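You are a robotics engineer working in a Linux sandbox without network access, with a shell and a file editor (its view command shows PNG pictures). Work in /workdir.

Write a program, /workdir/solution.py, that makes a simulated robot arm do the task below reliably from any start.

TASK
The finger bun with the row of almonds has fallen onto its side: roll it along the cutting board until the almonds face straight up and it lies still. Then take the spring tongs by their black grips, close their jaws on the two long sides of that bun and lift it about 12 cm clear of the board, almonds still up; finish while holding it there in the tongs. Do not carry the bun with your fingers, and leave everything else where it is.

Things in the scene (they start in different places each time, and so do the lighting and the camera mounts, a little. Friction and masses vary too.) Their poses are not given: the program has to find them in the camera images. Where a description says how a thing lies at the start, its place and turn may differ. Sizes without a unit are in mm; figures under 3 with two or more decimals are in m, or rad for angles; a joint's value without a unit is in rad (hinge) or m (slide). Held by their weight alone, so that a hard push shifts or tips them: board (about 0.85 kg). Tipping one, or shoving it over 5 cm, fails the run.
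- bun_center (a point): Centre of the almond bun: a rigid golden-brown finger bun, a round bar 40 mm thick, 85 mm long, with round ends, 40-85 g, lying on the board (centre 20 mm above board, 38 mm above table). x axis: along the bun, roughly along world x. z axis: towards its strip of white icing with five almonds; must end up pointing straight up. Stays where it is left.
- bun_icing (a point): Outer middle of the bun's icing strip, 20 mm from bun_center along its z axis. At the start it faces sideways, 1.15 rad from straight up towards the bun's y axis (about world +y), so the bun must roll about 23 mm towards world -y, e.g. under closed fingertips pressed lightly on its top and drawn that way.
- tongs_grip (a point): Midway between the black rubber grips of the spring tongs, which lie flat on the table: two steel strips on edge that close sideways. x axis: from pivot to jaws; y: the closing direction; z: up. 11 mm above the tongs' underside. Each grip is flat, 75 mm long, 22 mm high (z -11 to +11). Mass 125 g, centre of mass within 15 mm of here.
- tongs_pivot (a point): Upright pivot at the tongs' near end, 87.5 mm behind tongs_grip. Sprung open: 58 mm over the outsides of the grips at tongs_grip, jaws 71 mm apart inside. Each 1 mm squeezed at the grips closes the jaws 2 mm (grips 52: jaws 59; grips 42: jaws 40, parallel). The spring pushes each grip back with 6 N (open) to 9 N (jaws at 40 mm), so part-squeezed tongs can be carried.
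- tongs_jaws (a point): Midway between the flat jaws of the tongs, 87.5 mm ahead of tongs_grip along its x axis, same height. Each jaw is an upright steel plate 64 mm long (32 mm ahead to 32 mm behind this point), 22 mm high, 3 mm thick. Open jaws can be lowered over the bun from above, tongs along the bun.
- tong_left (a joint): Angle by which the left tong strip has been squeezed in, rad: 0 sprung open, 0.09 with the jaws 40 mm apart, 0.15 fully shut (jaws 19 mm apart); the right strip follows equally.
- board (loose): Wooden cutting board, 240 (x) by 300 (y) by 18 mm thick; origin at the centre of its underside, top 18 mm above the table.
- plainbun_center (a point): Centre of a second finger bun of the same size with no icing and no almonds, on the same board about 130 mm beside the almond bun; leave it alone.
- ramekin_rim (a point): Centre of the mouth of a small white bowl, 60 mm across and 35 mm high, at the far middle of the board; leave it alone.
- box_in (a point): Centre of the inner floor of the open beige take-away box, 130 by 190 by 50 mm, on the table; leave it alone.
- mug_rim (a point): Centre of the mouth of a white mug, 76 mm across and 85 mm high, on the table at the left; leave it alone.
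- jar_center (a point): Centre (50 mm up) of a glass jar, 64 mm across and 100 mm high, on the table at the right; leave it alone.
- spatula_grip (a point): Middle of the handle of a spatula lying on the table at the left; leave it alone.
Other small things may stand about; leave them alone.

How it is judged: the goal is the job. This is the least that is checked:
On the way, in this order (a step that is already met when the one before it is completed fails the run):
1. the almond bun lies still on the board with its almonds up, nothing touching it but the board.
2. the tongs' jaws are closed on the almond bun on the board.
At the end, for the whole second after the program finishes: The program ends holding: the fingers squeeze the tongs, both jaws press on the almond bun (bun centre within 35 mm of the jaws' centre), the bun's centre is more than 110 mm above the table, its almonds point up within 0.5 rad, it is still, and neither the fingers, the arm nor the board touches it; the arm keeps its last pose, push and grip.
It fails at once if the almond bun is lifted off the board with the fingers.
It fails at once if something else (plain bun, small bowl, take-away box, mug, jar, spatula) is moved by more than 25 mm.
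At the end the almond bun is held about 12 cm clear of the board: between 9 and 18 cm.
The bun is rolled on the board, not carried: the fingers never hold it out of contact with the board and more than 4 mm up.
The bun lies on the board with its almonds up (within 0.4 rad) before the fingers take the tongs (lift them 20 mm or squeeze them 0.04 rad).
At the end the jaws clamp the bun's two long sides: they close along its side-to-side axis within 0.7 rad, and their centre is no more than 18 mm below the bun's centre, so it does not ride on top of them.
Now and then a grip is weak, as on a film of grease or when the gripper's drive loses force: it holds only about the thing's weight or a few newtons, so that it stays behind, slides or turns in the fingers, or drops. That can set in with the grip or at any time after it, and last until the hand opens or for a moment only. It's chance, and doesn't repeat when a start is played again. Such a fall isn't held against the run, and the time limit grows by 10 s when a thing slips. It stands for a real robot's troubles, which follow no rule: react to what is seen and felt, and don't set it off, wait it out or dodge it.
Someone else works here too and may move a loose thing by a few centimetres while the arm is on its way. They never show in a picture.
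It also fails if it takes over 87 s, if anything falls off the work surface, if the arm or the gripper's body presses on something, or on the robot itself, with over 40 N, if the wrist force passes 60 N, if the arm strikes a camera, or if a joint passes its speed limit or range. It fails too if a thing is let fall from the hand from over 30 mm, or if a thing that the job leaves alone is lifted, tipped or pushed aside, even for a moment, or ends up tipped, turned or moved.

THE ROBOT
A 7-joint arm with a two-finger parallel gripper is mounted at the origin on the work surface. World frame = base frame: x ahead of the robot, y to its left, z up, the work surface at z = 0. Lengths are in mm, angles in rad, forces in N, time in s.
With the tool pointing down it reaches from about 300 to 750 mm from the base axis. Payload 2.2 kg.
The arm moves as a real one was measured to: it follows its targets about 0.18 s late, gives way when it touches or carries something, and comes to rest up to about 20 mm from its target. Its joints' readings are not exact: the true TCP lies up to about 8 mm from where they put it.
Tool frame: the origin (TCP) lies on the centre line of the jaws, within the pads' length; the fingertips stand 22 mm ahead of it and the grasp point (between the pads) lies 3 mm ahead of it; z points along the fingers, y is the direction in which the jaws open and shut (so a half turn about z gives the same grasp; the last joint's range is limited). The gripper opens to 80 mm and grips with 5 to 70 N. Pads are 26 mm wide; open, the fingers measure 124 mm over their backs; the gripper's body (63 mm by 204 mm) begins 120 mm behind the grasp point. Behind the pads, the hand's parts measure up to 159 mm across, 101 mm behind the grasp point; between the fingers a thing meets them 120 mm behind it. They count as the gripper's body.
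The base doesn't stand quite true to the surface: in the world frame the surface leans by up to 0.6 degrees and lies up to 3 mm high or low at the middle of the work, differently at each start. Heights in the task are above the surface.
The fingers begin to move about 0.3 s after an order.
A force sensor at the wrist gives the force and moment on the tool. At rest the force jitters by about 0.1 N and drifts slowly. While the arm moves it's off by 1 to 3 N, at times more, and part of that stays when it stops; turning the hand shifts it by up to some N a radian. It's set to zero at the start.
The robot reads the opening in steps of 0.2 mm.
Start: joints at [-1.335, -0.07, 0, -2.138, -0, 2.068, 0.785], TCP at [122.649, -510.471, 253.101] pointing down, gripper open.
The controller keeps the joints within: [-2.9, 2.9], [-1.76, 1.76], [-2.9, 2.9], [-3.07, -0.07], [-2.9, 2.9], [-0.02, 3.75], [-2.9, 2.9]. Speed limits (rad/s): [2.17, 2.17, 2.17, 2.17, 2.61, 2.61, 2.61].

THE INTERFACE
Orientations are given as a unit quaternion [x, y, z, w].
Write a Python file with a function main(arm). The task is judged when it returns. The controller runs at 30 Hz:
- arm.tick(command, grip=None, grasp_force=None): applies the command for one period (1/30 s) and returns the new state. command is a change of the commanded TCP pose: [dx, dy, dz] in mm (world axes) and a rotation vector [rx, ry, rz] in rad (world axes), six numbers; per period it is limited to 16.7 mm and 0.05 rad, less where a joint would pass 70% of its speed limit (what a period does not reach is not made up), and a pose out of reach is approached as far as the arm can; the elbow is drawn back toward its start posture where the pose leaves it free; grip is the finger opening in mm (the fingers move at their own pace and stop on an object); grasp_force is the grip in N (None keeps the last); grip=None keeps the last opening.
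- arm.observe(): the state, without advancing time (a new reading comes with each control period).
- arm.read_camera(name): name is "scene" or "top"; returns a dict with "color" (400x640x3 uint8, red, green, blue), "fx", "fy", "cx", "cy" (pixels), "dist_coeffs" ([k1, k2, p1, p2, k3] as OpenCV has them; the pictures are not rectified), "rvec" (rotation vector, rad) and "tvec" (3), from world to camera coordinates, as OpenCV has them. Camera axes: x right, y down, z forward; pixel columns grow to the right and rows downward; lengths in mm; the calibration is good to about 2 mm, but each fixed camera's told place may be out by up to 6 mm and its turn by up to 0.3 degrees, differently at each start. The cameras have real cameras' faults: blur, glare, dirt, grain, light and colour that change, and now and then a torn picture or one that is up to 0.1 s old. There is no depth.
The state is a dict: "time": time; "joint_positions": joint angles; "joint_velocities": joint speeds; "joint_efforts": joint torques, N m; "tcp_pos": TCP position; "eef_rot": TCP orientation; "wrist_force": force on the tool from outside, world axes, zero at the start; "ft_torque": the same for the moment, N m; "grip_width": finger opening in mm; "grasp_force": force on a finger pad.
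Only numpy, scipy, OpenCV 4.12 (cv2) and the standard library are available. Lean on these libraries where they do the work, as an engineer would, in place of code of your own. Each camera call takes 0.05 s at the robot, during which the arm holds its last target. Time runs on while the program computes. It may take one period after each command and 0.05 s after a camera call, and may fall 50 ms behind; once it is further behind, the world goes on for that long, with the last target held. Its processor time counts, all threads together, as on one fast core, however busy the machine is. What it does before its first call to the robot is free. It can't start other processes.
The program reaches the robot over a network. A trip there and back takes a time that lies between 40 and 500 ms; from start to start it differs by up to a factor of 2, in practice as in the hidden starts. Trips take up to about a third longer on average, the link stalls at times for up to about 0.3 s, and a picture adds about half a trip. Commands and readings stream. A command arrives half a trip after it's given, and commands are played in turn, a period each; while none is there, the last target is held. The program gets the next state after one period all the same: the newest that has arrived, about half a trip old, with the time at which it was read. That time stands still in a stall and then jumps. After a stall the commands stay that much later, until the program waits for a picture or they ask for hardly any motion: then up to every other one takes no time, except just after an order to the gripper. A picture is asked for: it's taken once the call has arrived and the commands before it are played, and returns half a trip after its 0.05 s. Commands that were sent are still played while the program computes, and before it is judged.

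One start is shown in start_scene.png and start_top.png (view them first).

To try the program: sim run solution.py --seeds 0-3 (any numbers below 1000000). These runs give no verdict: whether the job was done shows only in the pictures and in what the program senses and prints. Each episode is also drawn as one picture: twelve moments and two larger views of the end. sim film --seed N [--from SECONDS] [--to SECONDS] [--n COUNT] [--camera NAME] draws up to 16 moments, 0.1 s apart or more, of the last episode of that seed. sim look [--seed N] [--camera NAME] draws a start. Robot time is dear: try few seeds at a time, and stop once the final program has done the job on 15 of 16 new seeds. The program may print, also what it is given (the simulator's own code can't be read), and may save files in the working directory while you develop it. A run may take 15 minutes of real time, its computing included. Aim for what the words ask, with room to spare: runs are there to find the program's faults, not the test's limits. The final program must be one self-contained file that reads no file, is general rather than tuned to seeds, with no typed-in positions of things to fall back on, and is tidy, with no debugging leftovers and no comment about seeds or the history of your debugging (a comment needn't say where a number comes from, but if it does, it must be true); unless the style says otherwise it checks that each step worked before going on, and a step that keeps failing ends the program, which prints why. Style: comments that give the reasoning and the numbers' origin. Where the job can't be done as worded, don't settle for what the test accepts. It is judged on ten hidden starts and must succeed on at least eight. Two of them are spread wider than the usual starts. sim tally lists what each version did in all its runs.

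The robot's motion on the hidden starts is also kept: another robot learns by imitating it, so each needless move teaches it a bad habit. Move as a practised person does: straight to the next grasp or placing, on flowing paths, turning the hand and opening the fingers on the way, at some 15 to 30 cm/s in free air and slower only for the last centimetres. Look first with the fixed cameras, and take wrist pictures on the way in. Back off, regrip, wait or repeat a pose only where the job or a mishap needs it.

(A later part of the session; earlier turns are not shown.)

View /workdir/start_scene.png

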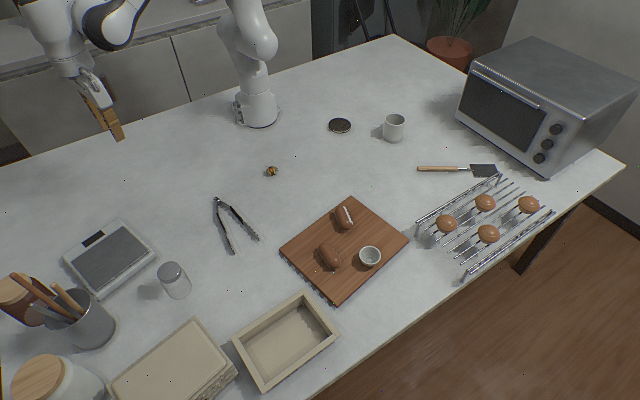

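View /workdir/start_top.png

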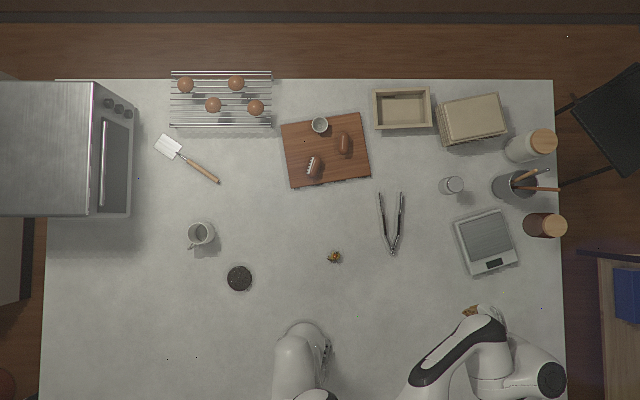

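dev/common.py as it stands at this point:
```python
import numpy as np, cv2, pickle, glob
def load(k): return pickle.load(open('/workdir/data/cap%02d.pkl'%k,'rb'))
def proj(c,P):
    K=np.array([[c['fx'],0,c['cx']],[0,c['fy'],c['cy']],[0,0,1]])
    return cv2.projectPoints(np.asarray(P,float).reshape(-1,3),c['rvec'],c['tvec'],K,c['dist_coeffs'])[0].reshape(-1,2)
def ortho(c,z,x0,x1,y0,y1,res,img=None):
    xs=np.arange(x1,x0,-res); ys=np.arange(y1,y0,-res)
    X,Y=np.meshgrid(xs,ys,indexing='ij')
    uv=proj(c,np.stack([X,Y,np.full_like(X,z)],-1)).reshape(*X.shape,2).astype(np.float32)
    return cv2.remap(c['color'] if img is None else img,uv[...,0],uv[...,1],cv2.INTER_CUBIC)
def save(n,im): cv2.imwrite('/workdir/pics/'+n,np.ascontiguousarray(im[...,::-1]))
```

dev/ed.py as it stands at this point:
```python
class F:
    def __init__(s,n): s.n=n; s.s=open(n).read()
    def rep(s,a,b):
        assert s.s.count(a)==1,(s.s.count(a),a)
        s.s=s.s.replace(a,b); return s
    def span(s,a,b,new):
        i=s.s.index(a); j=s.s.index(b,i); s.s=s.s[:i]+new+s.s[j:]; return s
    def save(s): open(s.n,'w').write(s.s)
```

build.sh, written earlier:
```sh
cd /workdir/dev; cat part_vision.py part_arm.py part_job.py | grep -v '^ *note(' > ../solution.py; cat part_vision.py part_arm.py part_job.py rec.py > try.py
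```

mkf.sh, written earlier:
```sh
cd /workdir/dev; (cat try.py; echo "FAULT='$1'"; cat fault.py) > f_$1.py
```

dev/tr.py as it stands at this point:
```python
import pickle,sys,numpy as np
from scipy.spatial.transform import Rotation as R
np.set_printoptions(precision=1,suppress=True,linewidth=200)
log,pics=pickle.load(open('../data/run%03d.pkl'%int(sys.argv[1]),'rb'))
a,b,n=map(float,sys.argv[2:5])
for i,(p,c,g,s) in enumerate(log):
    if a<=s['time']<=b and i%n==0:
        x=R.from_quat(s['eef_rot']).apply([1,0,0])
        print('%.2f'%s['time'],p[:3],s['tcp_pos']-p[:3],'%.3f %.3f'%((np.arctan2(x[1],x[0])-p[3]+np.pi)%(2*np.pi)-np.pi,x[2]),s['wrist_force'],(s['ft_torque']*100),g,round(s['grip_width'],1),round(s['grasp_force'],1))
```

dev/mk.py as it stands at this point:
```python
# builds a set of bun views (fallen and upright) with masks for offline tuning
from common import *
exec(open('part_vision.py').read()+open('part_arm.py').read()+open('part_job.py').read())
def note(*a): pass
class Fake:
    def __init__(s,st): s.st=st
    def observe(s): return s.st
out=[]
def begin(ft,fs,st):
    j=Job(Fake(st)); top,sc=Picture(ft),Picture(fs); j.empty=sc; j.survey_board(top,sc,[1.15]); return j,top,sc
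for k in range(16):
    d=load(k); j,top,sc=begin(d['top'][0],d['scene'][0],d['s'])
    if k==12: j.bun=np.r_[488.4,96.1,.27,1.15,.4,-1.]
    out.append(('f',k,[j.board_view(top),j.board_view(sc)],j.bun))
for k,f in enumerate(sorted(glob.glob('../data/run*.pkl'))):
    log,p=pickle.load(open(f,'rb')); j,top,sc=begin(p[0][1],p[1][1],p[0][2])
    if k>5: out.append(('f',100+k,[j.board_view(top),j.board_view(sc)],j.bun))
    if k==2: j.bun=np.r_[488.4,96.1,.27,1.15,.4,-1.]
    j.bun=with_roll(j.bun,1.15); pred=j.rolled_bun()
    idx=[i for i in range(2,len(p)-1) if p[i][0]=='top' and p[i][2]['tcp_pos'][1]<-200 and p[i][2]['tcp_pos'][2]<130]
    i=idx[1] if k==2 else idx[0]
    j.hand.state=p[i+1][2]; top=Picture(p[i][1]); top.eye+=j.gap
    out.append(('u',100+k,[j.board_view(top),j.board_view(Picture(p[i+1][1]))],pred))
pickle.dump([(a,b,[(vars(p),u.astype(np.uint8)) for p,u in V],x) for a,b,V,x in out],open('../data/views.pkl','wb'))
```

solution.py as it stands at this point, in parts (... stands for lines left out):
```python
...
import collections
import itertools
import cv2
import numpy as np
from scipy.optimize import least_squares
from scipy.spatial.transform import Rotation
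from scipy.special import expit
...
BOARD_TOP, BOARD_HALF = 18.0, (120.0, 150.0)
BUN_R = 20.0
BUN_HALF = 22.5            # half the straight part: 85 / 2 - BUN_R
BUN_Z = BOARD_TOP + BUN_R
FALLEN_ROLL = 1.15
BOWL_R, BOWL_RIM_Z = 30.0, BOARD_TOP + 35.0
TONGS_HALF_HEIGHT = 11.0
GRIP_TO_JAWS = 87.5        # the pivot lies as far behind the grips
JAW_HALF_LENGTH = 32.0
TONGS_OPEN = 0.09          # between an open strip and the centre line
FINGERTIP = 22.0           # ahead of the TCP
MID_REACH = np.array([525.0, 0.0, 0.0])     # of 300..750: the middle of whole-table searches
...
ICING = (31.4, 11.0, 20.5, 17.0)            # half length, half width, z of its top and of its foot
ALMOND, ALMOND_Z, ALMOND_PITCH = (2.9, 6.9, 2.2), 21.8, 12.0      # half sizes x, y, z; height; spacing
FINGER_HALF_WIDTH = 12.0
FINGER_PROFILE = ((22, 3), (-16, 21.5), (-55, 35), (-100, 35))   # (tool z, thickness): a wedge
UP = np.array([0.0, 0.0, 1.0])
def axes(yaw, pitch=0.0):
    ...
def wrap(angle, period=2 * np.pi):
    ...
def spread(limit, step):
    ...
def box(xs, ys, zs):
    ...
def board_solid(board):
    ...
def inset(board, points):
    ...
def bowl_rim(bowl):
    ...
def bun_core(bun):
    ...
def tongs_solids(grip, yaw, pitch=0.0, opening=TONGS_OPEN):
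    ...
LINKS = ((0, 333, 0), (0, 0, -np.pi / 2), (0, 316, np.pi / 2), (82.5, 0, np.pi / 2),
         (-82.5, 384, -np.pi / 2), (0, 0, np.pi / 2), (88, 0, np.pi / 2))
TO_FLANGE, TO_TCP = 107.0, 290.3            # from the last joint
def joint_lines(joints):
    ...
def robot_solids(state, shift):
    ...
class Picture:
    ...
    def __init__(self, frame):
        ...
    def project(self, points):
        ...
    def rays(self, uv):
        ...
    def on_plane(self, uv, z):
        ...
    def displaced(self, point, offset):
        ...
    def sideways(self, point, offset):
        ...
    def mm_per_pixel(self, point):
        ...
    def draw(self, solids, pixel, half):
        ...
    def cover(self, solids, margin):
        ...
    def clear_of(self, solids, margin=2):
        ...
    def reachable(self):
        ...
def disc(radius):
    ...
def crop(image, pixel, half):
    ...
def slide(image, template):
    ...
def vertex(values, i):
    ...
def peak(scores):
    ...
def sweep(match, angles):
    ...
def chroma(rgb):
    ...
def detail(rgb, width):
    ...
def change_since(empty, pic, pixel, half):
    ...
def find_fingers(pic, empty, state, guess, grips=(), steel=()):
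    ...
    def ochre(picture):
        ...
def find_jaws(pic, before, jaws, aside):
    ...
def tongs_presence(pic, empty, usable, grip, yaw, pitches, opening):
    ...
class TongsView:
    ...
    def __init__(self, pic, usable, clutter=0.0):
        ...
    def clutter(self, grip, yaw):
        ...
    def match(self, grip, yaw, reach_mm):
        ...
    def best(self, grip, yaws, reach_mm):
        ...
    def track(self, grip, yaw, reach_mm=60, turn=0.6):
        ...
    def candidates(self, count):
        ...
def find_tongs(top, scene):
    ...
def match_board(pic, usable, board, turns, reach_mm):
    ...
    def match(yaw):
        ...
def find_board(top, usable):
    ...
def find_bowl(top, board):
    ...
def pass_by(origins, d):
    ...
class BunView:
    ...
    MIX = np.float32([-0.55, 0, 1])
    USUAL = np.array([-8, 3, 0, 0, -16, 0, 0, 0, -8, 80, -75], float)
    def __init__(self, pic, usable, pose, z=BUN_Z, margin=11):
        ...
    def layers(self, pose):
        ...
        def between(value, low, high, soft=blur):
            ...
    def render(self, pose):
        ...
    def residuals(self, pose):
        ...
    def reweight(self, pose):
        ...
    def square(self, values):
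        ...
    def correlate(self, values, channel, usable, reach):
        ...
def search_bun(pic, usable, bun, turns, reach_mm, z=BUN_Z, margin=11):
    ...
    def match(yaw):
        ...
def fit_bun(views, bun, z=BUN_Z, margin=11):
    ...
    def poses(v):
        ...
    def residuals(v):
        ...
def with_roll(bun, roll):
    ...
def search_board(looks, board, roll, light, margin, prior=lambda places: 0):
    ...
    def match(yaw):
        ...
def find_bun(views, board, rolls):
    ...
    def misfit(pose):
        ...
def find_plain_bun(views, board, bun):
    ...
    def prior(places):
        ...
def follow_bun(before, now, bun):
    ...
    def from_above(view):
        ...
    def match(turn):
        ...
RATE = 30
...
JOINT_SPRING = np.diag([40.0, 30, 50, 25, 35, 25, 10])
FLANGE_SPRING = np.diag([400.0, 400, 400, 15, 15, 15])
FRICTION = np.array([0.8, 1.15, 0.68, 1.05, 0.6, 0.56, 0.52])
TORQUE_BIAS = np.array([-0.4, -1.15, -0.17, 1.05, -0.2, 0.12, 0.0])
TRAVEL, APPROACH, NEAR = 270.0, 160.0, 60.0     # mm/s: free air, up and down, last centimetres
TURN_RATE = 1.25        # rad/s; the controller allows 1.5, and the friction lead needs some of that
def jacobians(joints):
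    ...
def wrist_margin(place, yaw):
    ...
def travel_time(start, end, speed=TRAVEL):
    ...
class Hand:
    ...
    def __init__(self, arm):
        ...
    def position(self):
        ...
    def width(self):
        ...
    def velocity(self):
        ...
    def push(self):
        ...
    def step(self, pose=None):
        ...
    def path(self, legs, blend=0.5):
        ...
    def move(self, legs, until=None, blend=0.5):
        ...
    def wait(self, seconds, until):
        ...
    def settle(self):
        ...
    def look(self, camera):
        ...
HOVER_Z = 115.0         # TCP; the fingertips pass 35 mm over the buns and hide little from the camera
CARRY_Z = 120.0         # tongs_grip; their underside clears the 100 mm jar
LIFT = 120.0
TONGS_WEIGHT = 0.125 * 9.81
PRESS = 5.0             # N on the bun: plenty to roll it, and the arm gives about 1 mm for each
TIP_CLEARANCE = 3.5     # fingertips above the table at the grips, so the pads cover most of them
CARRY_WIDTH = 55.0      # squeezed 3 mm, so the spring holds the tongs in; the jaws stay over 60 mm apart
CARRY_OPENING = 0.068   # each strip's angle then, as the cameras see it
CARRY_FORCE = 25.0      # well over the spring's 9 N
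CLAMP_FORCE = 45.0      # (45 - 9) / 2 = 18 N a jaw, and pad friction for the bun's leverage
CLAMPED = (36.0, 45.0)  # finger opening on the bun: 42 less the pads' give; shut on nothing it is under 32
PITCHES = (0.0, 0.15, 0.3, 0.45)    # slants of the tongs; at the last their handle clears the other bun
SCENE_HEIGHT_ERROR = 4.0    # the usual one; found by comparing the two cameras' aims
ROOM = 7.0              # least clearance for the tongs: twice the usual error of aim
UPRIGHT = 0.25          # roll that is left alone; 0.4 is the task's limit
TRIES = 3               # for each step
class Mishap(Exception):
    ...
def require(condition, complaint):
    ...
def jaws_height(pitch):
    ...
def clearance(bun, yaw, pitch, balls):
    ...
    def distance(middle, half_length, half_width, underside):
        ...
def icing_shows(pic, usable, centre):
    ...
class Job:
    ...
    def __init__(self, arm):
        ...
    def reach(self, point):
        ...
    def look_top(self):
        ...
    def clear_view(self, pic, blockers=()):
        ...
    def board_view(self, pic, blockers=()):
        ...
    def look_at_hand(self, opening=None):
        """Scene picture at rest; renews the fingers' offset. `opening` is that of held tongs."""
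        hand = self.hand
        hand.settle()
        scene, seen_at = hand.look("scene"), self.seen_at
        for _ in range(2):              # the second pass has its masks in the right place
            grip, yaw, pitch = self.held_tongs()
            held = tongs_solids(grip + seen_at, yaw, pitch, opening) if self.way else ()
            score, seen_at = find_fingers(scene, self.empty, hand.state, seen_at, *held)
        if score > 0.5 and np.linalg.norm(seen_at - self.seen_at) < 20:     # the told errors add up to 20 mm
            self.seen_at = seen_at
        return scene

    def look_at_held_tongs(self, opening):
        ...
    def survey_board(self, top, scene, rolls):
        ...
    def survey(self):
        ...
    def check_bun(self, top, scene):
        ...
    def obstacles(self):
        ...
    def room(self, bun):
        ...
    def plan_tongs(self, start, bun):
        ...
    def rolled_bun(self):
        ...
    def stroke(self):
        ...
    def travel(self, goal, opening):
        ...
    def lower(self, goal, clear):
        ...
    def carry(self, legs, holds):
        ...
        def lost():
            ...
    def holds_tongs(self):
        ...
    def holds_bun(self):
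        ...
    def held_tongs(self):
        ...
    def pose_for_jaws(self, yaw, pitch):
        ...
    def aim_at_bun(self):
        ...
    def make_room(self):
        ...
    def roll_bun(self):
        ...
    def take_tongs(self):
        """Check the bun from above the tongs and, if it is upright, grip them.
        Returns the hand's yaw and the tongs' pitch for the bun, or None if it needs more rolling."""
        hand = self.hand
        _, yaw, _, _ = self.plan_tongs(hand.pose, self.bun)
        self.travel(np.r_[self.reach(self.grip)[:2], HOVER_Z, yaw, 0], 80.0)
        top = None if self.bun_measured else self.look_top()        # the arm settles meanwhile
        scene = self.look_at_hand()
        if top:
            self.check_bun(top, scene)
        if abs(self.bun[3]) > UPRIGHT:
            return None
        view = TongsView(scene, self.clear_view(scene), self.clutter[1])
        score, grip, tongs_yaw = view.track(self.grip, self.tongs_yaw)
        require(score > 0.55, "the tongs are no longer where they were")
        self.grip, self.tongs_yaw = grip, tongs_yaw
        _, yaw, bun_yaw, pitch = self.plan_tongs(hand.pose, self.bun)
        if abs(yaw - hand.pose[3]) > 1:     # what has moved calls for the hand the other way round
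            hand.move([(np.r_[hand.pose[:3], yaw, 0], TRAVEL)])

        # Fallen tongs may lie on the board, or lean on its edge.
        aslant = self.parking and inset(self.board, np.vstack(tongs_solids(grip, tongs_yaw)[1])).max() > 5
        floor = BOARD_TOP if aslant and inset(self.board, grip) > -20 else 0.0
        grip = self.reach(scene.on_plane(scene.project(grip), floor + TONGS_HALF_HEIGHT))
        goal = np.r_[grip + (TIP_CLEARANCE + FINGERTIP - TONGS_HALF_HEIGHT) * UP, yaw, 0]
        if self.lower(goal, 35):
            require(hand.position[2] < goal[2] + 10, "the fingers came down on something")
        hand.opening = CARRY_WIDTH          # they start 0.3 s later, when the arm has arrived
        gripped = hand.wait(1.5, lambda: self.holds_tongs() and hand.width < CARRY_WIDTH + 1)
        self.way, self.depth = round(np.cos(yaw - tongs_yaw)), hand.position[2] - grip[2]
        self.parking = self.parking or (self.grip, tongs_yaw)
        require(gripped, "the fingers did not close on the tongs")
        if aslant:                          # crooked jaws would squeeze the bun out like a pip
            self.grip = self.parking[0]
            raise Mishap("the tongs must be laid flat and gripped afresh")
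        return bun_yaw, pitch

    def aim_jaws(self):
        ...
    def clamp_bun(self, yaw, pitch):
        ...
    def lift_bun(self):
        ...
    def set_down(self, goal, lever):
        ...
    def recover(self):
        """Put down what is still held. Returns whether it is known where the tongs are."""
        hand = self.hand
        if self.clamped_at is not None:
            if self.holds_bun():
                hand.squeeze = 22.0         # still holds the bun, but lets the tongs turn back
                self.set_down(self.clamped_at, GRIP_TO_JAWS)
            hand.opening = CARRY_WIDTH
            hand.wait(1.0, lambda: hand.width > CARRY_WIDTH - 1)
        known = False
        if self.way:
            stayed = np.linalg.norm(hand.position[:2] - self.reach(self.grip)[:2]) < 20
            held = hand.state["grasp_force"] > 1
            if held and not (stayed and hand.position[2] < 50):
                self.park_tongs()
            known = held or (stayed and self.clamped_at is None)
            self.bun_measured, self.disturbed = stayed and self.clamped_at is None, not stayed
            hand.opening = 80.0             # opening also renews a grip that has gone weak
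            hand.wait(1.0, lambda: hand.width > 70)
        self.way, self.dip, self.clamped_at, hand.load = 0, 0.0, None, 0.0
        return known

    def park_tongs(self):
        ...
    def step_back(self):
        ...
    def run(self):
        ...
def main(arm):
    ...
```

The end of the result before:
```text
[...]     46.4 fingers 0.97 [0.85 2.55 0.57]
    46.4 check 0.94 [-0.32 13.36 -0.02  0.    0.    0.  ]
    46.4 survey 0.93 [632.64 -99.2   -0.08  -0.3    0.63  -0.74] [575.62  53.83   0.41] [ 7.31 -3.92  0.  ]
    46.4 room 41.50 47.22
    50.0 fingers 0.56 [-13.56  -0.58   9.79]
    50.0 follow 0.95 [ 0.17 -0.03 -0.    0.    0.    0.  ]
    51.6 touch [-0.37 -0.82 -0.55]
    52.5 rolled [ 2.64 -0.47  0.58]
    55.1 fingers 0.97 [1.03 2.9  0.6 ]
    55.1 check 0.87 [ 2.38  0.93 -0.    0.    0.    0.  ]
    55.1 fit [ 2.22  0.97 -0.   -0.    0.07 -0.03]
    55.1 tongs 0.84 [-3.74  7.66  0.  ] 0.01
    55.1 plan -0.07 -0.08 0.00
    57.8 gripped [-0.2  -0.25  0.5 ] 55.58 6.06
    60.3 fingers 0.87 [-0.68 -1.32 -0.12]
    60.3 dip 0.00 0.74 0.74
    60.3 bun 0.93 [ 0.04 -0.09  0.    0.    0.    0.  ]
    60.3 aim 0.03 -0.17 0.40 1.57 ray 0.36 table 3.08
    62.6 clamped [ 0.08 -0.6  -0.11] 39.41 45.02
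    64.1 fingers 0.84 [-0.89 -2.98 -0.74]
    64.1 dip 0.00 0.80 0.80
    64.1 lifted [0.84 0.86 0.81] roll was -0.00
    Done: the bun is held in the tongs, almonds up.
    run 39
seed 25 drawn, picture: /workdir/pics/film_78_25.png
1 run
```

```bash
cd /workdir/dev; python3 - <<'E'
from common import *
ims=[]
for k,c0,ts in ((38,[480,0,60],(18.5,21.5,32.1,44.1)),(39,[600,-80,60],(24,27.6,50,64.1))):
  log,p=pickle.load(open('../data/run%03d.pkl'%k,'rb'))
  for t in ts:
    n,c,s=min((x for x in p if x[0]=='scene'),key=lambda x:abs(x[2]['time']-t-.3)); q=proj(c,c0)[0]; w=170
    im=cv2.resize(cv2.getRectSubPix(c['color'],(w,w),tuple(np.round(q)+.5)),(455,455),interpolation=cv2.INTER_CUBIC)
    im=np.uint8(np.clip(im*(230/np.percentile(im,99)),0,255)); cv2.putText(im,'%d %s %.1f'%(k,n,s['time']),(5,20),0,.7,(255,255,0),2); ims.append(im)
save('a.png',np.vstack([np.hstack(ims[i:i+4]) for i in range(0,len(ims),4)]))
E
```

View /workdir/pics/a.png

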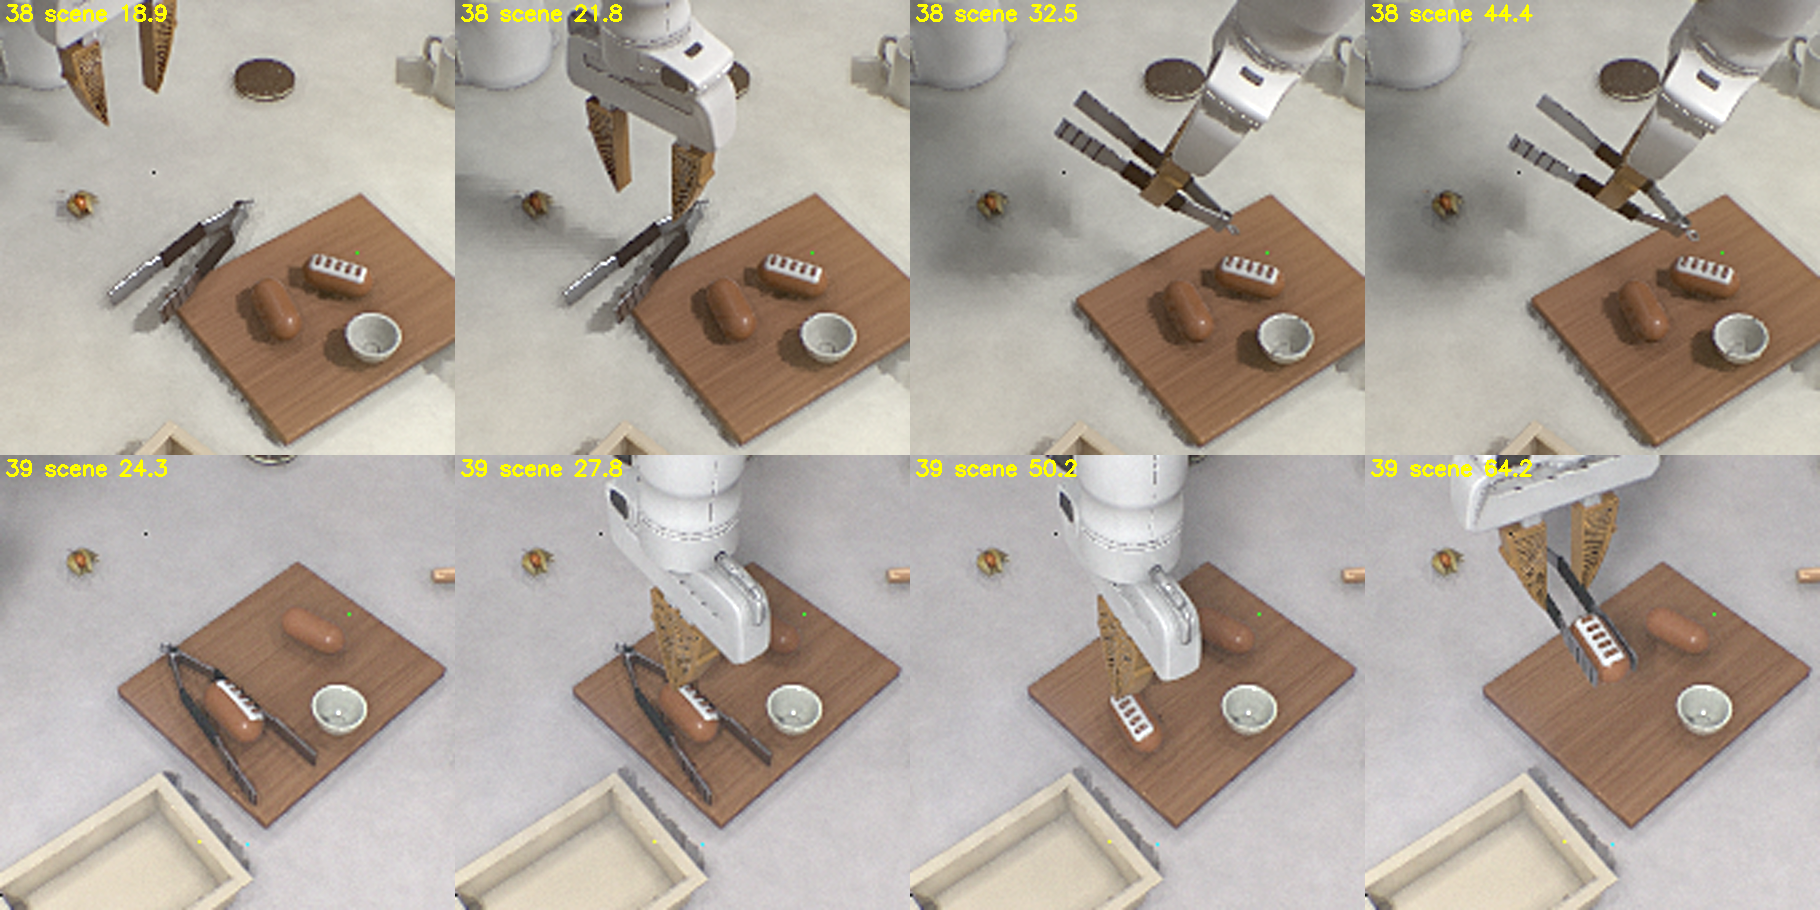

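```bash
cd /workdir/dev; python3 - <<'E'
from ed import F
f=F('part_job.py')
f.rep("""        score, grip, tongs_yaw = view.track(self.grip, self.tongs_yaw)
""","""        flips = (0, np.pi) if self.parking else (0,)        # fallen tongs may have been mistaken end for end
        score, grip, tongs_yaw = max((view.track(self.grip, self.tongs_yaw + flip) for flip in flips),
                                     key=lambda found: found[0])
""")
f.rep("""        aslant = self.parking and inset(self.board, np.vstack(tongs_solids(grip, tongs_yaw)[1])).max() > 5
""","""        fallen = self.parking and np.linalg.norm(grip - self.parking[0]) > 60
        aslant = fallen and inset(self.board, np.vstack(sum(tongs_solids(grip, tongs_yaw), []))).max() > -15
""")
f.rep("        if score > 0.5 and np.linalg.norm(seen_at - self.seen_at) < 20:     # the told errors add up to 20 mm\n","        if score > 0.45 + 0.013 * np.linalg.norm(seen_at - self.seen_at):     # a big change needs a good match\n")
f.rep('''held = hand.state["grasp_force"] > 1''','''held = not hand.wait(0.2, lambda: hand.state["grasp_force"] < 1)''')
f.save()
E
sh build.sh; sh mkf.sh drop; cd ..;  sim run dev/f_drop.py --seeds 22; sed -n '/=== The job/,$p' solution.py; awk 'length>120{print FILENAME":"FNR": "length}' solution.py; python3 -m pyflakes solution.py 2>&1 | head; wc -l solution.py
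```

```text
seed 22: ran (62.64 s, 3.12 s of it while the program computed)
  peaks (forces smoothed over 0.04 s; joint_speed as a share of its limit): {'wrist_N': 11.01, 'joint_speed': 0.65}
  printed:
    0.0 survey 0.75 [586.72  92.54   0.6    1.07   0.78   0.5 ] [602.63 -13.31  -0.24] [-2.04  3.34  0.  ]
    0.0 tongs 0.92 [ 408.95 -375.5    11.  ] -1.62
    0.0 room 13.84 25.60
    5.1 fingers 0.95 [-4.53 -1.2   2.76]
    5.1 follow 0.98 [ 0.11 -0.02 -0.    0.    0.    0.  ]
    6.9 touch [ 1.05 -0.72  0.65]
    8.6 rolled [0.73 0.17 0.49]
    11.7 fingers 0.93 [-1.74  6.76  4.48]
    11.7 check 0.91 [ 3.43 -0.84  0.    0.    0.    0.  ]
    11.7 fit [ 4.08 -1.32  0.   -0.04  0.45  0.31]
    11.7 tongs 0.91 [-0.1  -0.44  0.  ] 0.00
    11.7 plan -1.62 0.60 0.45
    14.1 gripped [1.89 0.13 0.45] 55.58 6.15
    FAULT drop 15.8
    16.4 s: the tongs slipped from the fingers
    18.5 check 0.96 [ 0.26 -0.24 -0.01  0.    0.    0.  ]
    18.5 fit [ 0.35 -0.34 -0.    0.02  0.01 -0.02]
    18.5 tongs 0.67 [455.49 -23.63  11.  ] 1.92
    21.5 fingers 0.96 [-4.08  1.66  3.78]
    21.5 tongs 0.75 [ 4.79 -6.44  0.  ] 3.16
    21.5 plan -1.20 0.60 0.45
    26.2 s: the fingers came down on something
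    28.1 check 0.91 [ 1.53  0.07 -0.    0.    0.    0.  ]
    28.1 fit [ 1.52  0.39  0.   -0.    0.    0.02]
    28.1 tongs 0.73 [461.33 -30.87  11.  ] -1.23
    30.5 fingers 0.94 [-3.87  1.87  3.73]
    30.5 tongs 0.76 [-0.99  0.93  0.  ] 0.02
    30.5 plan -1.21 0.60 0.45
    32.1 s: the fingers came down on something
    34.0 check 0.95 [ 0.52 -0.18 -0.    0.    0.    0.  ]
    34.0 fit [ 0.61  0.01  0.    0.   -0.18 -0.13]
    34.0 tongs 0.68 [455.61 -22.77  11.  ] 1.94
    38.1 fingers 0.96 [-3.98  0.74  3.27]
    38.1 tongs 0.76 [ 5.1  -7.03  0.  ] 3.11
    38.1 plan -1.23 0.61 0.45
    43.7 gripped [ 0.75 -0.93  3.43] 55.58 7.14
    43.7 s: the tongs must be laid flat and gripped afresh
    50.1 fingers 0.95 [-1.88  8.46  5.39]
    50.1 check 0.91 [ 1.62 -0.06  0.01  0.    0.    0.  ]
    50.1 fit [ 1.59  0.18  0.01  0.   -0.22 -0.12]
    50.1 tongs 0.92 [ 6.26  4.35 -0.  ] -0.05
    50.1 plan -1.67 0.62 0.45
    53.2 gripped [ 1.77 -1.66  1.18] 55.89 5.65
    56.9 fingers 0.95 [-2.98  1.08  2.7 ]
    56.9 dip 0.00 0.76 0.76
    56.9 bun 0.96 [ 0.16 -0.13 -0.01  0.    0.    0.  ]
    56.9 aim 0.02 3.80 0.00 -2.16 ray 0.84 table 0.65
    59.5 clamped [-0.46 -0.06 -0.91] 39.41 44.95
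    61.0 fingers 0.95 [-3.3   0.68  2.75]
    61.0 dip 0.00 0.80 0.80
    61.0 lifted [0.67 0.8  0.54] roll was -0.03
    Done: the bun is held in the tongs, almonds up.
    run 40
seed 22 drawn, picture: /workdir/pics/film_79_22.png
1 run
# =============================== The job ===============================

HOVER_Z = 115.0         # TCP; the fingertips pass 35 mm over the buns and hide little from the camera
CARRY_Z = 120.0         # tongs_grip; their underside clears the 100 mm jar
LIFT = 120.0
TONGS_WEIGHT = 0.125 * 9.81
PRESS = 5.0             # N on the bun: plenty to roll it, and the arm gives about 1 mm for each
TIP_CLEARANCE = 3.5     # fingertips above the table at the grips, so the pads cover most of them
CARRY_WIDTH = 55.0      # squeezed 3 mm, so the spring holds the tongs in; the jaws stay over 60 mm apart
CARRY_OPENING = 0.068   # each strip's angle then, as the cameras see it
CARRY_FORCE = 25.0      # well over the spring's 9 N
CLAMP_FORCE = 45.0      # (45 - 9) / 2 = 18 N a jaw, and pad friction for the bun's leverage
CLAMPED = (36.0, 45.0)  # finger opening on the bun: 42 less the pads' give; shut on nothing it is under 32
PITCHES = (0.0, 0.15, 0.3, 0.45)    # slants of the tongs; at the last their handle clears the other bun
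SCENE_HEIGHT_ERROR = 4.0    # the usual one; found by comparing the two cameras' aims
ROOM = 7.0              # least clearance for the tongs: twice the usual error of aim
UPRIGHT = 0.25          # roll that is left alone; 0.4 is the task's limit
TRIES = 3               # for each step


class Mishap(Exception):
    """A step did not have the effect it should."""


def require(condition, complaint):
    if not condition:
        raise Mishap(complaint)


def jaws_height(pitch):
    """Level with the bun's middle, unless the slanted jaws' tips would touch the board."""
    return max(BUN_Z, BOARD_TOP + 4 + JAW_HALF_LENGTH * np.sin(pitch) + TONGS_HALF_HEIGHT * np.cos(pitch))


def clearance(bun, yaw, pitch, balls):
    """Least distance between balls (x, y, z, radius) and the tongs and fingers lowered round a bun."""
    x, y, z = ((balls[:, :3] - np.r_[bun[:2], jaws_height(pitch)]) @ axes(yaw, pitch)).T
    x, y = x + GRIP_TO_JAWS, np.abs(y)

    def distance(middle, half_length, half_width, underside):
        outside = np.array([np.abs(x - middle) - half_length, y - half_width, underside - z])
        return np.linalg.norm(np.maximum(outside, 0), axis=0) + np.minimum(outside.max(0), 0)

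    tongs = distance(5, 115, np.interp(x, (-110, -38, 120), (8, 26, 37)), -TONGS_HALF_HEIGHT)
    fingers = distance(0, 13, CARRY_WIDTH / 2 + 22, TIP_CLEARANCE - TONGS_HALF_HEIGHT)
    return (np.minimum(tongs, fingers) - balls[:, 3]).min()


def icing_shows(pic, usable, centre):
    """Whether most of an upright bun's icing is in view, if its centre is there."""
    return crop(usable, pic.project(centre + BUN_R * UP), 6).mean() > 0.4


class Job:
    """Things are kept where the scene camera sees them, at their nominal heights; `reach` turns
    such a point into the arm's coordinates."""

    def __init__(self, arm):
        self.hand = Hand(arm)
        self.empty = None               # first scene picture: the background for the fingers
        self.top = None                 # latest top picture: the background for the jaws
        self.clutter = (0.0, 0.0)       # dark things that are not the tongs: top, scene
        self.gap = np.zeros(3)          # scene camera's idea of a place less the top camera's
        self.seen_at = np.zeros(3)      # where the scene camera sees the fingers less where they are told
        self.seen_at_board = np.zeros(3)    # the same, as measured over the board
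        self.table_z = 0.0              # the surface in the arm's coordinates, felt through the bun
        self.board = self.bowl = self.bun = self.plain = None
        self.bun_view = None            # scene view in which the bun was last located
        self.bun_measured = False       # its pose has been seen, not just predicted
        self.disturbed = False          # it was moved or dropped: look at the whole board again
        self.grip = self.tongs_yaw = None       # the tongs, where they last lay
        self.parking = None             # (grip, yaw) where they were first taken: a free place
        self.way = 0                    # while they are held: 1 if jaws lie along tool x, -1 if against
        self.depth = 0.0                # tongs_grip ahead of the TCP
        self.dip = 0.0                  # how far they have turned nose down in the fingers
        self.clamped_at = None          # hand pose in which the bun was clamped

    def reach(self, point):
        """Shift a point as the fingers are, then slide it along its ray to its true height."""
        ray = point - self.empty.eye
        return point - self.seen_at + ray * (self.table_z + self.seen_at[2]) / ray[2]

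    # ---- Looking ----

    def look_top(self):
        self.top = self.hand.look("top")
        self.top.eye += self.gap
        return self.top

    def clear_view(self, pic, blockers=()):
        fingers, rest = robot_solids(self.hand.state, self.seen_at)
        return pic.clear_of([*fingers, *rest, *blockers])

    def board_view(self, pic, blockers=()):
        """The picture with a mask of where it shows only board and buns."""
        rim = bowl_rim(self.bowl)
        bowl = np.vstack([rim, rim - (BOWL_RIM_Z - BOARD_TOP) * UP])
        on_board = pic.cover([board_solid(self.board)[1::2]], -2)
        return pic, on_board * pic.clear_of([bowl]) * self.clear_view(pic, blockers)

    def look_at_hand(self, opening=None):
        """Scene picture at rest; renews the fingers' offset. `opening` is that of held tongs."""
        hand = self.hand
        hand.settle()
        scene, seen_at = hand.look("scene"), self.seen_at
        for _ in range(2):              # the second pass has its masks in the right place
            grip, yaw, pitch = self.held_tongs()
            held = tongs_solids(grip + seen_at, yaw, pitch, opening) if self.way else ()
            score, seen_at = find_fingers(scene, self.empty, hand.state, seen_at, *held)
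        if score > 0.45 + 0.013 * np.linalg.norm(seen_at - self.seen_at):     # a big change needs a good match
            self.seen_at = seen_at
        return scene

    def look_at_held_tongs(self, opening):
        """Check that the tongs have not turned in the fingers.
        Returns the picture, and their solids and the middle of their jaws as the camera sees them."""
        scene = self.look_at_hand(opening)
        grip, yaw, pitch = self.held_tongs()
        grip, dips = grip + self.seen_at, spread(1.4, 0.1)
        presence = tongs_presence(scene, self.empty, self.clear_view(scene), grip, yaw, pitch + dips, opening)
        best = presence.argmax()
        if abs(dips[best]) > 0.15 and presence[best] > presence[len(dips) // 2] + 0.06:
            self.dip = dips[best]
            raise Mishap("the tongs have turned in the fingers")
        solids = sum(tongs_solids(grip, yaw, pitch, opening), [])
        return scene, solids, grip + GRIP_TO_JAWS * axes(yaw, pitch)[:, 0]

    def survey_board(self, top, scene, rolls):
        """Find the board and all on it. Its outline shows in both cameras and ties them together."""
        score, board = find_board(top, self.clear_view(top))
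        require(score > 0.3, "the board is not to be seen")
        _, self.board = match_board(scene, self.clear_view(scene), board, np.zeros(1), 25)
        shift = np.r_[self.board[:2] - board[:2], 0]
        self.gap, top.eye = self.gap + shift, top.eye + shift
        self.bowl = find_bowl(top, self.board)
        views = [self.board_view(top), self.board_view(scene)]
        score, bun = find_bun(views, self.board, rolls)
        require(score > 0.47, "the almonds are not to be seen on the board")
        self.bun, self.bun_view, self.bun_measured, self.disturbed = bun, views[1], True, False
        self.plain = find_plain_bun(views, self.board, self.bun)

    def survey(self):
        """Find everything, from a pose in which the arm is out of the top camera's way."""
        top, scene = self.look_top(), self.hand.look("scene")
        first = self.grip is None
        if first:                                           # the bun still lies as the task says
            self.empty = scene
            self.survey_board(top, scene, [FALLEN_ROLL])
            if abs(self.bun[3] - FALLEN_ROLL) < 0.3:        # agrees with the task, whose figure is exact
                self.bun = with_roll(self.bun, FALLEN_ROLL)
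        else:
            self.check_bun(top, scene)
        views = [TongsView(pic, pic.reachable() * self.clear_view(pic), clutter)
                 for pic, clutter in zip((top, scene), self.clutter)]
        score, grip, yaw = find_tongs(*views)
        require(score > 0.55, "the tongs are not to be seen")
        self.grip, self.tongs_yaw = grip, yaw
        if first:
            self.clutter = [view.clutter(grip, yaw) for view in views]

    def check_bun(self, top, scene):
        """Measure the bun again where it should be; if it is not there, search the board."""
        views = [self.board_view(top), self.board_view(scene)]
        score, bun = max((search_bun(*view, self.bun, spread(0.2, 0.1), 18) for view in views), key=lambda f: f[0])
        if score > 0.65 and (np.linalg.norm(bun[:2] - self.bun[:2]) < 3 or not self.disturbed):
            bun = fit_bun(views[::-1], bun)
            self.bun, self.bun_view, self.bun_measured, self.disturbed = bun, views[1], True, False
        else:
            self.survey_board(top, scene, [-FALLEN_ROLL, 0.0, FALLEN_ROLL])

    # ---- Planning ----

    def obstacles(self):
        """The bowl's rim and the other bun as balls (x, y, z, radius)."""
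        return np.vstack([np.insert(bowl_rim(self.bowl), 3, 0, axis=1), np.insert(bun_core(self.plain), 3, BUN_R, axis=1)])

    def room(self, bun):
        """The tongs' best clearance round a bun lying there, or its way to the board's edge if less."""
        return min(max(clearance(bun, bun[2], pitch, self.obstacles()) for pitch in PITCHES), inset(self.board, bun))

    def plan_tongs(self, start, bun):
        """Cheapest way from hand pose `start` to the tongs and on to the bun.

        The grips can be taken with the hand either way round, and the jaws can come from either
        end of the bun. The last joint's range rules some ways out, and the handle must miss the
        bowl and the other bun, if need be by slanting up over them.
        Returns (cost in s, hand yaw at the grips, hand yaw at the bun, tongs' pitch).
        """
        balls, ways = self.obstacles(), []
        for heading, pitch in itertools.product(bun[2] + np.array([0, np.pi]), PITCHES):
            over = np.r_[bun[:2], BUN_Z] - GRIP_TO_JAWS * axes(heading)[:, 0]
            risk = (max(0, 12 - clearance(bun, heading, pitch, balls)) + 4 * pitch
                    + 8 * (np.cos(heading) < 0)                     # from the far end the hand hides the bun
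                    + 0.1 * max(0, np.hypot(*over[:2]) - 720))      # near the end of the arm's reach
            for half_turns, turns in itertools.product(range(-2, 3), range(-2, 2)):
                take = np.r_[self.grip, wrap(self.tongs_yaw) + half_turns * np.pi, 0]
                clamp = np.r_[over, heading + (half_turns % 2) * np.pi + 2 * np.pi * turns, 0]
                limits = sum(500 * max(0, 0.06 - wrist_margin(p, p[3])) for p in (take, clamp))
                turning = abs(take[3] - start[3]) + abs(clamp[3] - take[3])
                cost = travel_time(start, take) + travel_time(take, clamp) + 0.2 * turning + risk + limits
                ways.append((cost, take[3], clamp[3], pitch))
        return min(ways)

    def rolled_bun(self):
        """The bun's pose after one stroke. The 24 mm fingertip edge suffices for 1.3 rad of roll."""
        angle = np.clip(self.bun[3], -1.3, 1.3)
        return self.bun - np.r_[BUN_R * angle * axes(self.bun[2])[:2, 1], 0, angle, 0, 0]

    def stroke(self):
        """(TCP on the bun's top at the start of the stroke, the stroke).

        The top moves twice as far as the centre, so the bun's crest travels back under the
        fingertips by the distance rolled; starting half of that off centre keeps it under them.
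        """
        way = np.r_[self.rolled_bun()[:2] - self.bun[:2], 0]
        return self.reach(np.r_[self.bun[:2], BUN_Z]) - way / 2 + (BUN_R + FINGERTIP) * UP, 2 * way

    # ---- Moves ----

    def travel(self, goal, opening):
        """Rise clear, cross to `goal`, and set the fingers on the way."""
< truncated lines 280-334 >
...elf.seen_at = self.seen_at_board
        scene = self.look_at_hand()
        self.seen_at_board = self.seen_at
        score, bun = follow_bun(self.bun_view, self.board_view(scene), self.bun)
        require(score > 0.5, "the bun is no longer where it was")
        self.disturbed |= np.linalg.norm(bun[:2] - self.bun[:2]) > 6
        turn, self.bun = bun[2] - self.bun[2], bun
        return turn

    def make_room(self):
        """Slide the bun back along the board by as much as it is about to roll forward.

        Pushed from one side it would roll, so both pads guide it, pressing it down a little so
        that it never leaves the board.
        """
        hand = self.hand
        yaw = min((y for y in self.bun[2] + np.pi * spread(1, 1) if wrist_margin(self.bun, y) > 0.12),
                  key=lambda y: abs(y - hand.pose[3]))
        opening = 2 * BUN_R + 17            # 3 for icing and almonds, and 7 to spare on each side
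        self.travel(np.r_[self.reach(np.r_[self.bun[:2], BUN_Z])[:2], HOVER_Z, yaw, 0], opening)
        yaw += self.aim_at_bun()
        way = np.r_[self.bun[:2] - self.rolled_bun()[:2], 0]
        along = way / np.linalg.norm(way)
        # Fingertips 9 mm over the board, midway between the crust on one side and the almonds.
        goal = np.r_[self.reach(np.r_[self.bun[:2], BUN_Z]) + 1.5 * along + (FINGERTIP + 9 - BUN_R) * UP, yaw, 0]
        if self.lower(goal, 35):
            require(hand.position[2] < goal[2] + 10, "the fingers came down on something")
        hand.opening, hand.squeeze = 30.0, 6.0
        guided = hand.wait(1.2, lambda: hand.state["grasp_force"] > 3) and hand.width > 2 * BUN_R - 4
        if guided:
            hand.move([(np.r_[goal[:2] + way[:2], hand.position[2] - 2, yaw, 0], NEAR)], blend=0.3)
        hand.opening = opening
        hand.wait(1.2, lambda: hand.width > opening - 3)
        require(guided, "the pads did not find the bun's sides")
        self.bun[:2] += along[:2] * (along @ (hand.position - goal[:3]))

    def roll_bun(self):
        """Draw the closed fingertips across the bun's top, their edge along the stroke."""
        hand = self.hand
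        # The roll can take the bun too close to the bowl or the other bun for a jaw to fit between.
        cramped = self.room(self.rolled_bun()) < ROOM < self.room(self.bun)
        if cramped:
            self.make_room()
        start, _ = self.stroke()
        hovers = [np.r_[start[:2], HOVER_Z, self.bun[2] + k * np.pi / 2, 0] for k in (-3, -1, 1, 3)]
        hover = min((h for h in hovers if wrist_margin(h, h[3]) > 0.12),
                    key=lambda h: travel_time(hand.pose, h) + 0.2 * abs(h[3] - hand.pose[3])
                    + self.plan_tongs(h, self.rolled_bun())[0])
        self.travel(hover, 0.0)
        yaw = hover[3] if cramped else hover[3] + self.aim_at_bun()

        # The top's height is known to some 10 mm only, so feel for it. A touch also stops the
        # hand, which tells it from the force error of braking.
        start, stroke = self.stroke()
        touched = hand.move([(np.r_[start + 12 * UP, yaw, 0], 100), (np.r_[start - 22 * UP, yaw, 0], 25)],
                            lambda: hand.push > 1.5 and hand.velocity[2] > -12, blend=0.3)
        require(touched and abs(hand.position[2] - start[2]) < 13, "the fingertips did not find the bun's top")
        self.table_z += hand.position[2] - start[2]

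        end = hand.position + stroke
        hand.pose[:3], hand.pressing = hand.position - PRESS * UP, True
        path, sink = hand.path([(np.r_[end - PRESS * UP, yaw, 0], 40)], blend=0.4), 0.0
        for pose in [*path, *[path[-1]] * 15]:
            if (end - hand.position) @ stroke < np.linalg.norm(stroke):     # within 1 mm
                break
            sink = np.clip(sink + 1.5 * (PRESS - hand.push) / RATE, -5, 6)
            hand.step(pose - [0, 0, sink, 0, 0])
        hand.pressing = False
        self.bun, self.bun_measured = self.rolled_bun(), False      # to be checked from over the tongs

    def take_tongs(self):
        """Check the bun from above the tongs and, if it is upright, grip them.
        Returns the hand's yaw and the tongs' pitch for the bun, or None if it needs more rolling."""
        hand = self.hand
        _, yaw, _, _ = self.plan_tongs(hand.pose, self.bun)
        self.travel(np.r_[self.reach(self.grip)[:2], HOVER_Z, yaw, 0], 80.0)
        top = None if self.bun_measured else self.look_top()        # the arm settles meanwhile
        scene = self.look_at_hand()
        if top:
            self.check_bun(top, scene)
        if abs(self.bun[3]) > UPRIGHT:
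            return None
        view = TongsView(scene, self.clear_view(scene), self.clutter[1])
        flips = (0, np.pi) if self.parking else (0,)        # fallen tongs may have been mistaken end for end
        score, grip, tongs_yaw = max((view.track(self.grip, self.tongs_yaw + flip) for flip in flips),
                                     key=lambda found: found[0])
        require(score > 0.55, "the tongs are no longer where they were")
        self.grip, self.tongs_yaw = grip, tongs_yaw
        _, yaw, bun_yaw, pitch = self.plan_tongs(hand.pose, self.bun)
        if abs(yaw - hand.pose[3]) > 1:     # what has moved calls for the hand the other way round
            hand.move([(np.r_[hand.pose[:3], yaw, 0], TRAVEL)])

        # Fallen tongs may lie on the board, or lean on its edge.
        fallen = self.parking and np.linalg.norm(grip - self.parking[0]) > 60
        aslant = fallen and inset(self.board, np.vstack(sum(tongs_solids(grip, tongs_yaw), []))).max() > -15
        floor = BOARD_TOP if aslant and inset(self.board, grip) > -20 else 0.0
        grip = self.reach(scene.on_plane(scene.project(grip), floor + TONGS_HALF_HEIGHT))
        goal = np.r_[grip + (TIP_CLEARANCE + FINGERTIP - TONGS_HALF_HEIGHT) * UP, yaw, 0]
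        if self.lower(goal, 35):
            require(hand.position[2] < goal[2] + 10, "the fingers came down on something")
        hand.opening = CARRY_WIDTH          # they start 0.3 s later, when the arm has arrived
        gripped = hand.wait(1.5, lambda: self.holds_tongs() and hand.width < CARRY_WIDTH + 1)
        self.way, self.depth = round(np.cos(yaw - tongs_yaw)), hand.position[2] - grip[2]
        self.parking = self.parking or (self.grip, tongs_yaw)
        require(gripped, "the fingers did not close on the tongs")
        if aslant:                          # crooked jaws would squeeze the bun out like a pip
            self.grip = self.parking[0]
            raise Mishap("the tongs must be laid flat and gripped afresh")
        return bun_yaw, pitch

    def aim_jaws(self):
        """How far to the side of the bun's centre, as the scene camera has it, the jaws should close.

        Jaws that close off centre roll the bun by 0.05 rad a millimetre. To the scene camera an
        error in height looks like one sideways; to the top camera it hardly does, so that one
        decides unless the wrist is in its way. The roll still left is taken out by the same effect.
        """
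        before, top = self.top, self.look_top()
        centre, aside = np.r_[self.bun[:2], BUN_Z], axes(self.bun[2])[:, 1]
        grip, yaw, pitch = self.held_tongs()
        jaws = tongs_solids(grip + centre - self.reach(centre), yaw, pitch, CARRY_OPENING)[1][-2:]
        shown, shift = find_jaws(top, before, jaws, aside)
        view = self.board_view(top, [jaw + shift * aside for jaw in jaws])
        score, bun = search_bun(*view, self.bun, np.zeros(1), 10)
        error = (bun - self.bun)[:2] @ aside[:2] - shift
        ray = centre - self.empty.eye
        if shown < 0.08 or score < 0.6 or abs(error) > 11:
            error = SCENE_HEIGHT_ERROR * (ray @ aside) / -ray[2]
        return (error - np.clip(BUN_R * self.bun[3], -3, 3)) * aside

    def clamp_bun(self, yaw, pitch):
        """Carry the tongs over the bun, look, lower them round it and squeeze."""
        hand = self.hand
        self.seen_at, hand.load = self.seen_at_board, TONGS_WEIGHT
        goal = self.pose_for_jaws(yaw, pitch)
        short = 30 * self.way * axes(yaw)[:2, 0]        # keeps the near jaw from hiding the icing
        height = CARRY_Z + self.table_z + self.depth
        hover = np.r_[goal[:2] - short, height + GRIP_TO_JAWS * np.sin(pitch), goal[3:]]
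        legs = [(np.r_[hand.pose[:2], height, hand.pose[3:]], 200), (hover, TRAVEL)]
        require(self.carry(legs, self.holds_tongs), "the tongs slipped from the fingers")

        scene, tongs, _ = self.look_at_held_tongs(CARRY_OPENING)
        view = self.board_view(scene, tongs)
        if icing_shows(*view, np.r_[self.bun[:2], BUN_Z]):
            _, bun = search_bun(*view, self.bun, spread(0.45, 0.15), 55)
            score, bun = search_bun(*view, bun, spread(0.1, 0.05), 8)
            require(score > 0.55, "the bun is no longer where it was")
            yaw, self.bun = yaw + bun[2] - self.bun[2], bun

        goal = self.pose_for_jaws(yaw, pitch) + np.r_[self.aim_jaws(), 0, 0]
        require(self.holds_tongs(), "the tongs slipped from the fingers")
        require(not self.lower(goal, 32), "the tongs came down on something")
        require(self.holds_tongs(), "the tongs slipped from the fingers")
        hand.opening, hand.squeeze = 30.0, CLAMP_FORCE
        hand.wait(1.5, lambda: hand.state["grasp_force"] > 0.8 * CLAMP_FORCE)
        self.clamped_at = goal
        require(self.holds_bun(), "the jaws did not close on the bun")

    def lift_bun(self):
        """Lift straight up, and see that the bun has come along, almonds up."""
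        legs = [(self.hand.pose + [0, 0, LIFT, 0, 0], APPROACH)]
        require(self.carry(legs, self.holds_bun), "the bun slipped from the jaws")
        scene, tongs, jaws = self.look_at_held_tongs(0.0)
        near_jaw = min(tongs[-2:], key=lambda jaw: np.linalg.norm(jaw.mean(0) - scene.eye))
        usable = self.clear_view(scene) * scene.clear_of([near_jaw], 1)     # its ribs look like almonds
        if icing_shows(scene, usable, jaws):
            scores = [search_bun(scene, usable, np.r_[jaws[:2], self.bun[2], roll, self.bun[4:]], np.zeros(1), 12,
                                 jaws[2], margin=0)[0] for roll in spread(0.3, 0.3)]
            require(max(scores) > 0.45, "the almonds do not show between the jaws")
        require(self.holds_bun(), "the bun slipped from the jaws")

    # ---- After a mishap ----

    def set_down(self, goal, lever):
        """Lower the tongs to hand pose `goal`. If they have turned in the fingers, the end that
        hangs `lever` from the grips lands first, and the hand swings down about it to level them."""
        hand = self.hand
        ahead = np.sign(self.dip) * self.way * axes(goal[3])[:, 0]
        arc = [goal + np.r_[lever * ((1 - np.cos(a)) * ahead + np.sin(a) * UP), 0, 0]
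               for a in np.linspace(abs(self.dip), 0, 5)]
        legs = [(arc[0] + [0, 0, 30, 0, 0], APPROACH)] + [(pose, NEAR) for pose in arc]
        if hand.move(legs, lambda: hand.push > 18):
            hand.pose[2] = hand.position[2]
        hand.settle()
        self.dip = 0.0

    def recover(self):
        """Put down what is still held. Returns whether it is known where the tongs are."""
        hand = self.hand
        if self.clamped_at is not None:
            if self.holds_bun():
                hand.squeeze = 22.0         # still holds the bun, but lets the tongs turn back
                self.set_down(self.clamped_at, GRIP_TO_JAWS)
            hand.opening = CARRY_WIDTH
            hand.wait(1.0, lambda: hand.width > CARRY_WIDTH - 1)
        known = False
        if self.way:
            stayed = np.linalg.norm(hand.position[:2] - self.reach(self.grip)[:2]) < 20
            held = not hand.wait(0.2, lambda: hand.state["grasp_force"] < 1)
            if held and not (stayed and hand.position[2] < 50):
                self.park_tongs()
            known = held or (stayed and self.clamped_at is None)
            self.bun_measured, self.disturbed = stayed and self.clamped_at is None, not stayed
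            hand.opening = 80.0             # opening also renews a grip that has gone weak
            hand.wait(1.0, lambda: hand.width > 70)
        self.way, self.dip, self.clamped_at, hand.load = 0, 0.0, None, 0.0
        return known

    def park_tongs(self):
        """Lay the tongs back where they first lay; end for end they take up the same room."""
        hand = self.hand
        self.grip, yaw = self.parking
        place = self.reach(self.grip) + self.depth * UP
        yaw = min((y for y in wrap(yaw) + np.pi * spread(2, 1) if wrist_margin(place, y) > 0.06),
                  key=lambda y: abs(y - hand.pose[3]))
        self.tongs_yaw = yaw + np.pi * (self.way < 0)
        height = CARRY_Z + self.table_z + self.depth + 120 * abs(np.sin(self.dip))
        if np.linalg.norm(hand.pose[:2] - place[:2]) > 20:
            hand.move([(np.r_[hand.pose[:2], max(height, hand.pose[2]), hand.pose[3:]], APPROACH),
                       (np.r_[place[:2], height, yaw, 0], TRAVEL)])
        self.set_down(np.r_[place, yaw, 0], GRIP_TO_JAWS + JAW_HALF_LENGTH)

    def step_back(self):
        """Draw in towards the base, to near the least reach, out of the top camera's way."""
        hand = self.hand
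        self.travel(np.r_[hand.pose[:2] * 330 / np.linalg.norm(hand.pose[:2]), 170, hand.pose[3], 0], 80.0)
        hand.settle()

    def run(self):
        """Work through the steps; after a mishap tidy up, look again and go on from what is seen.
        Returns None when the job is done, or else the reason for giving up."""
        failures, rolls, known = collections.Counter(), 0, False
        while True:
            try:
                if not known:
                    self.survey()
                    known = True
                if abs(self.bun[3]) > UPRIGHT:
                    if rolls > TRIES:
                        return "the bun does not stay with its almonds up"
                    self.roll_bun()
                    rolls += 1
                plan = self.take_tongs()
                if plan:
                    self.clamp_bun(*plan)
                    self.lift_bun()
                    return None
            except Mishap as mishap:
                print(f"{self.hand.state['time']:.1f} s: {mishap}")
                failures[str(mishap)] += 1
                if known:               # otherwise the survey itself failed, and needs only new pictures
                    known = self.recover()
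                    if not known:
                        self.step_back()
                if failures[str(mishap)] == TRIES:
                    return f"{mishap}, {TRIES} times"


def main(arm):
    trouble = Job(arm).run()
    print(f"Gave up: {trouble}." if trouble else "Done: the bun is held in the tongs, almonds up.")
solution.py:353: 121
solution.py:473: 121
solution.py:485: 122
solution.py:973: 123
1334 solution.py
```

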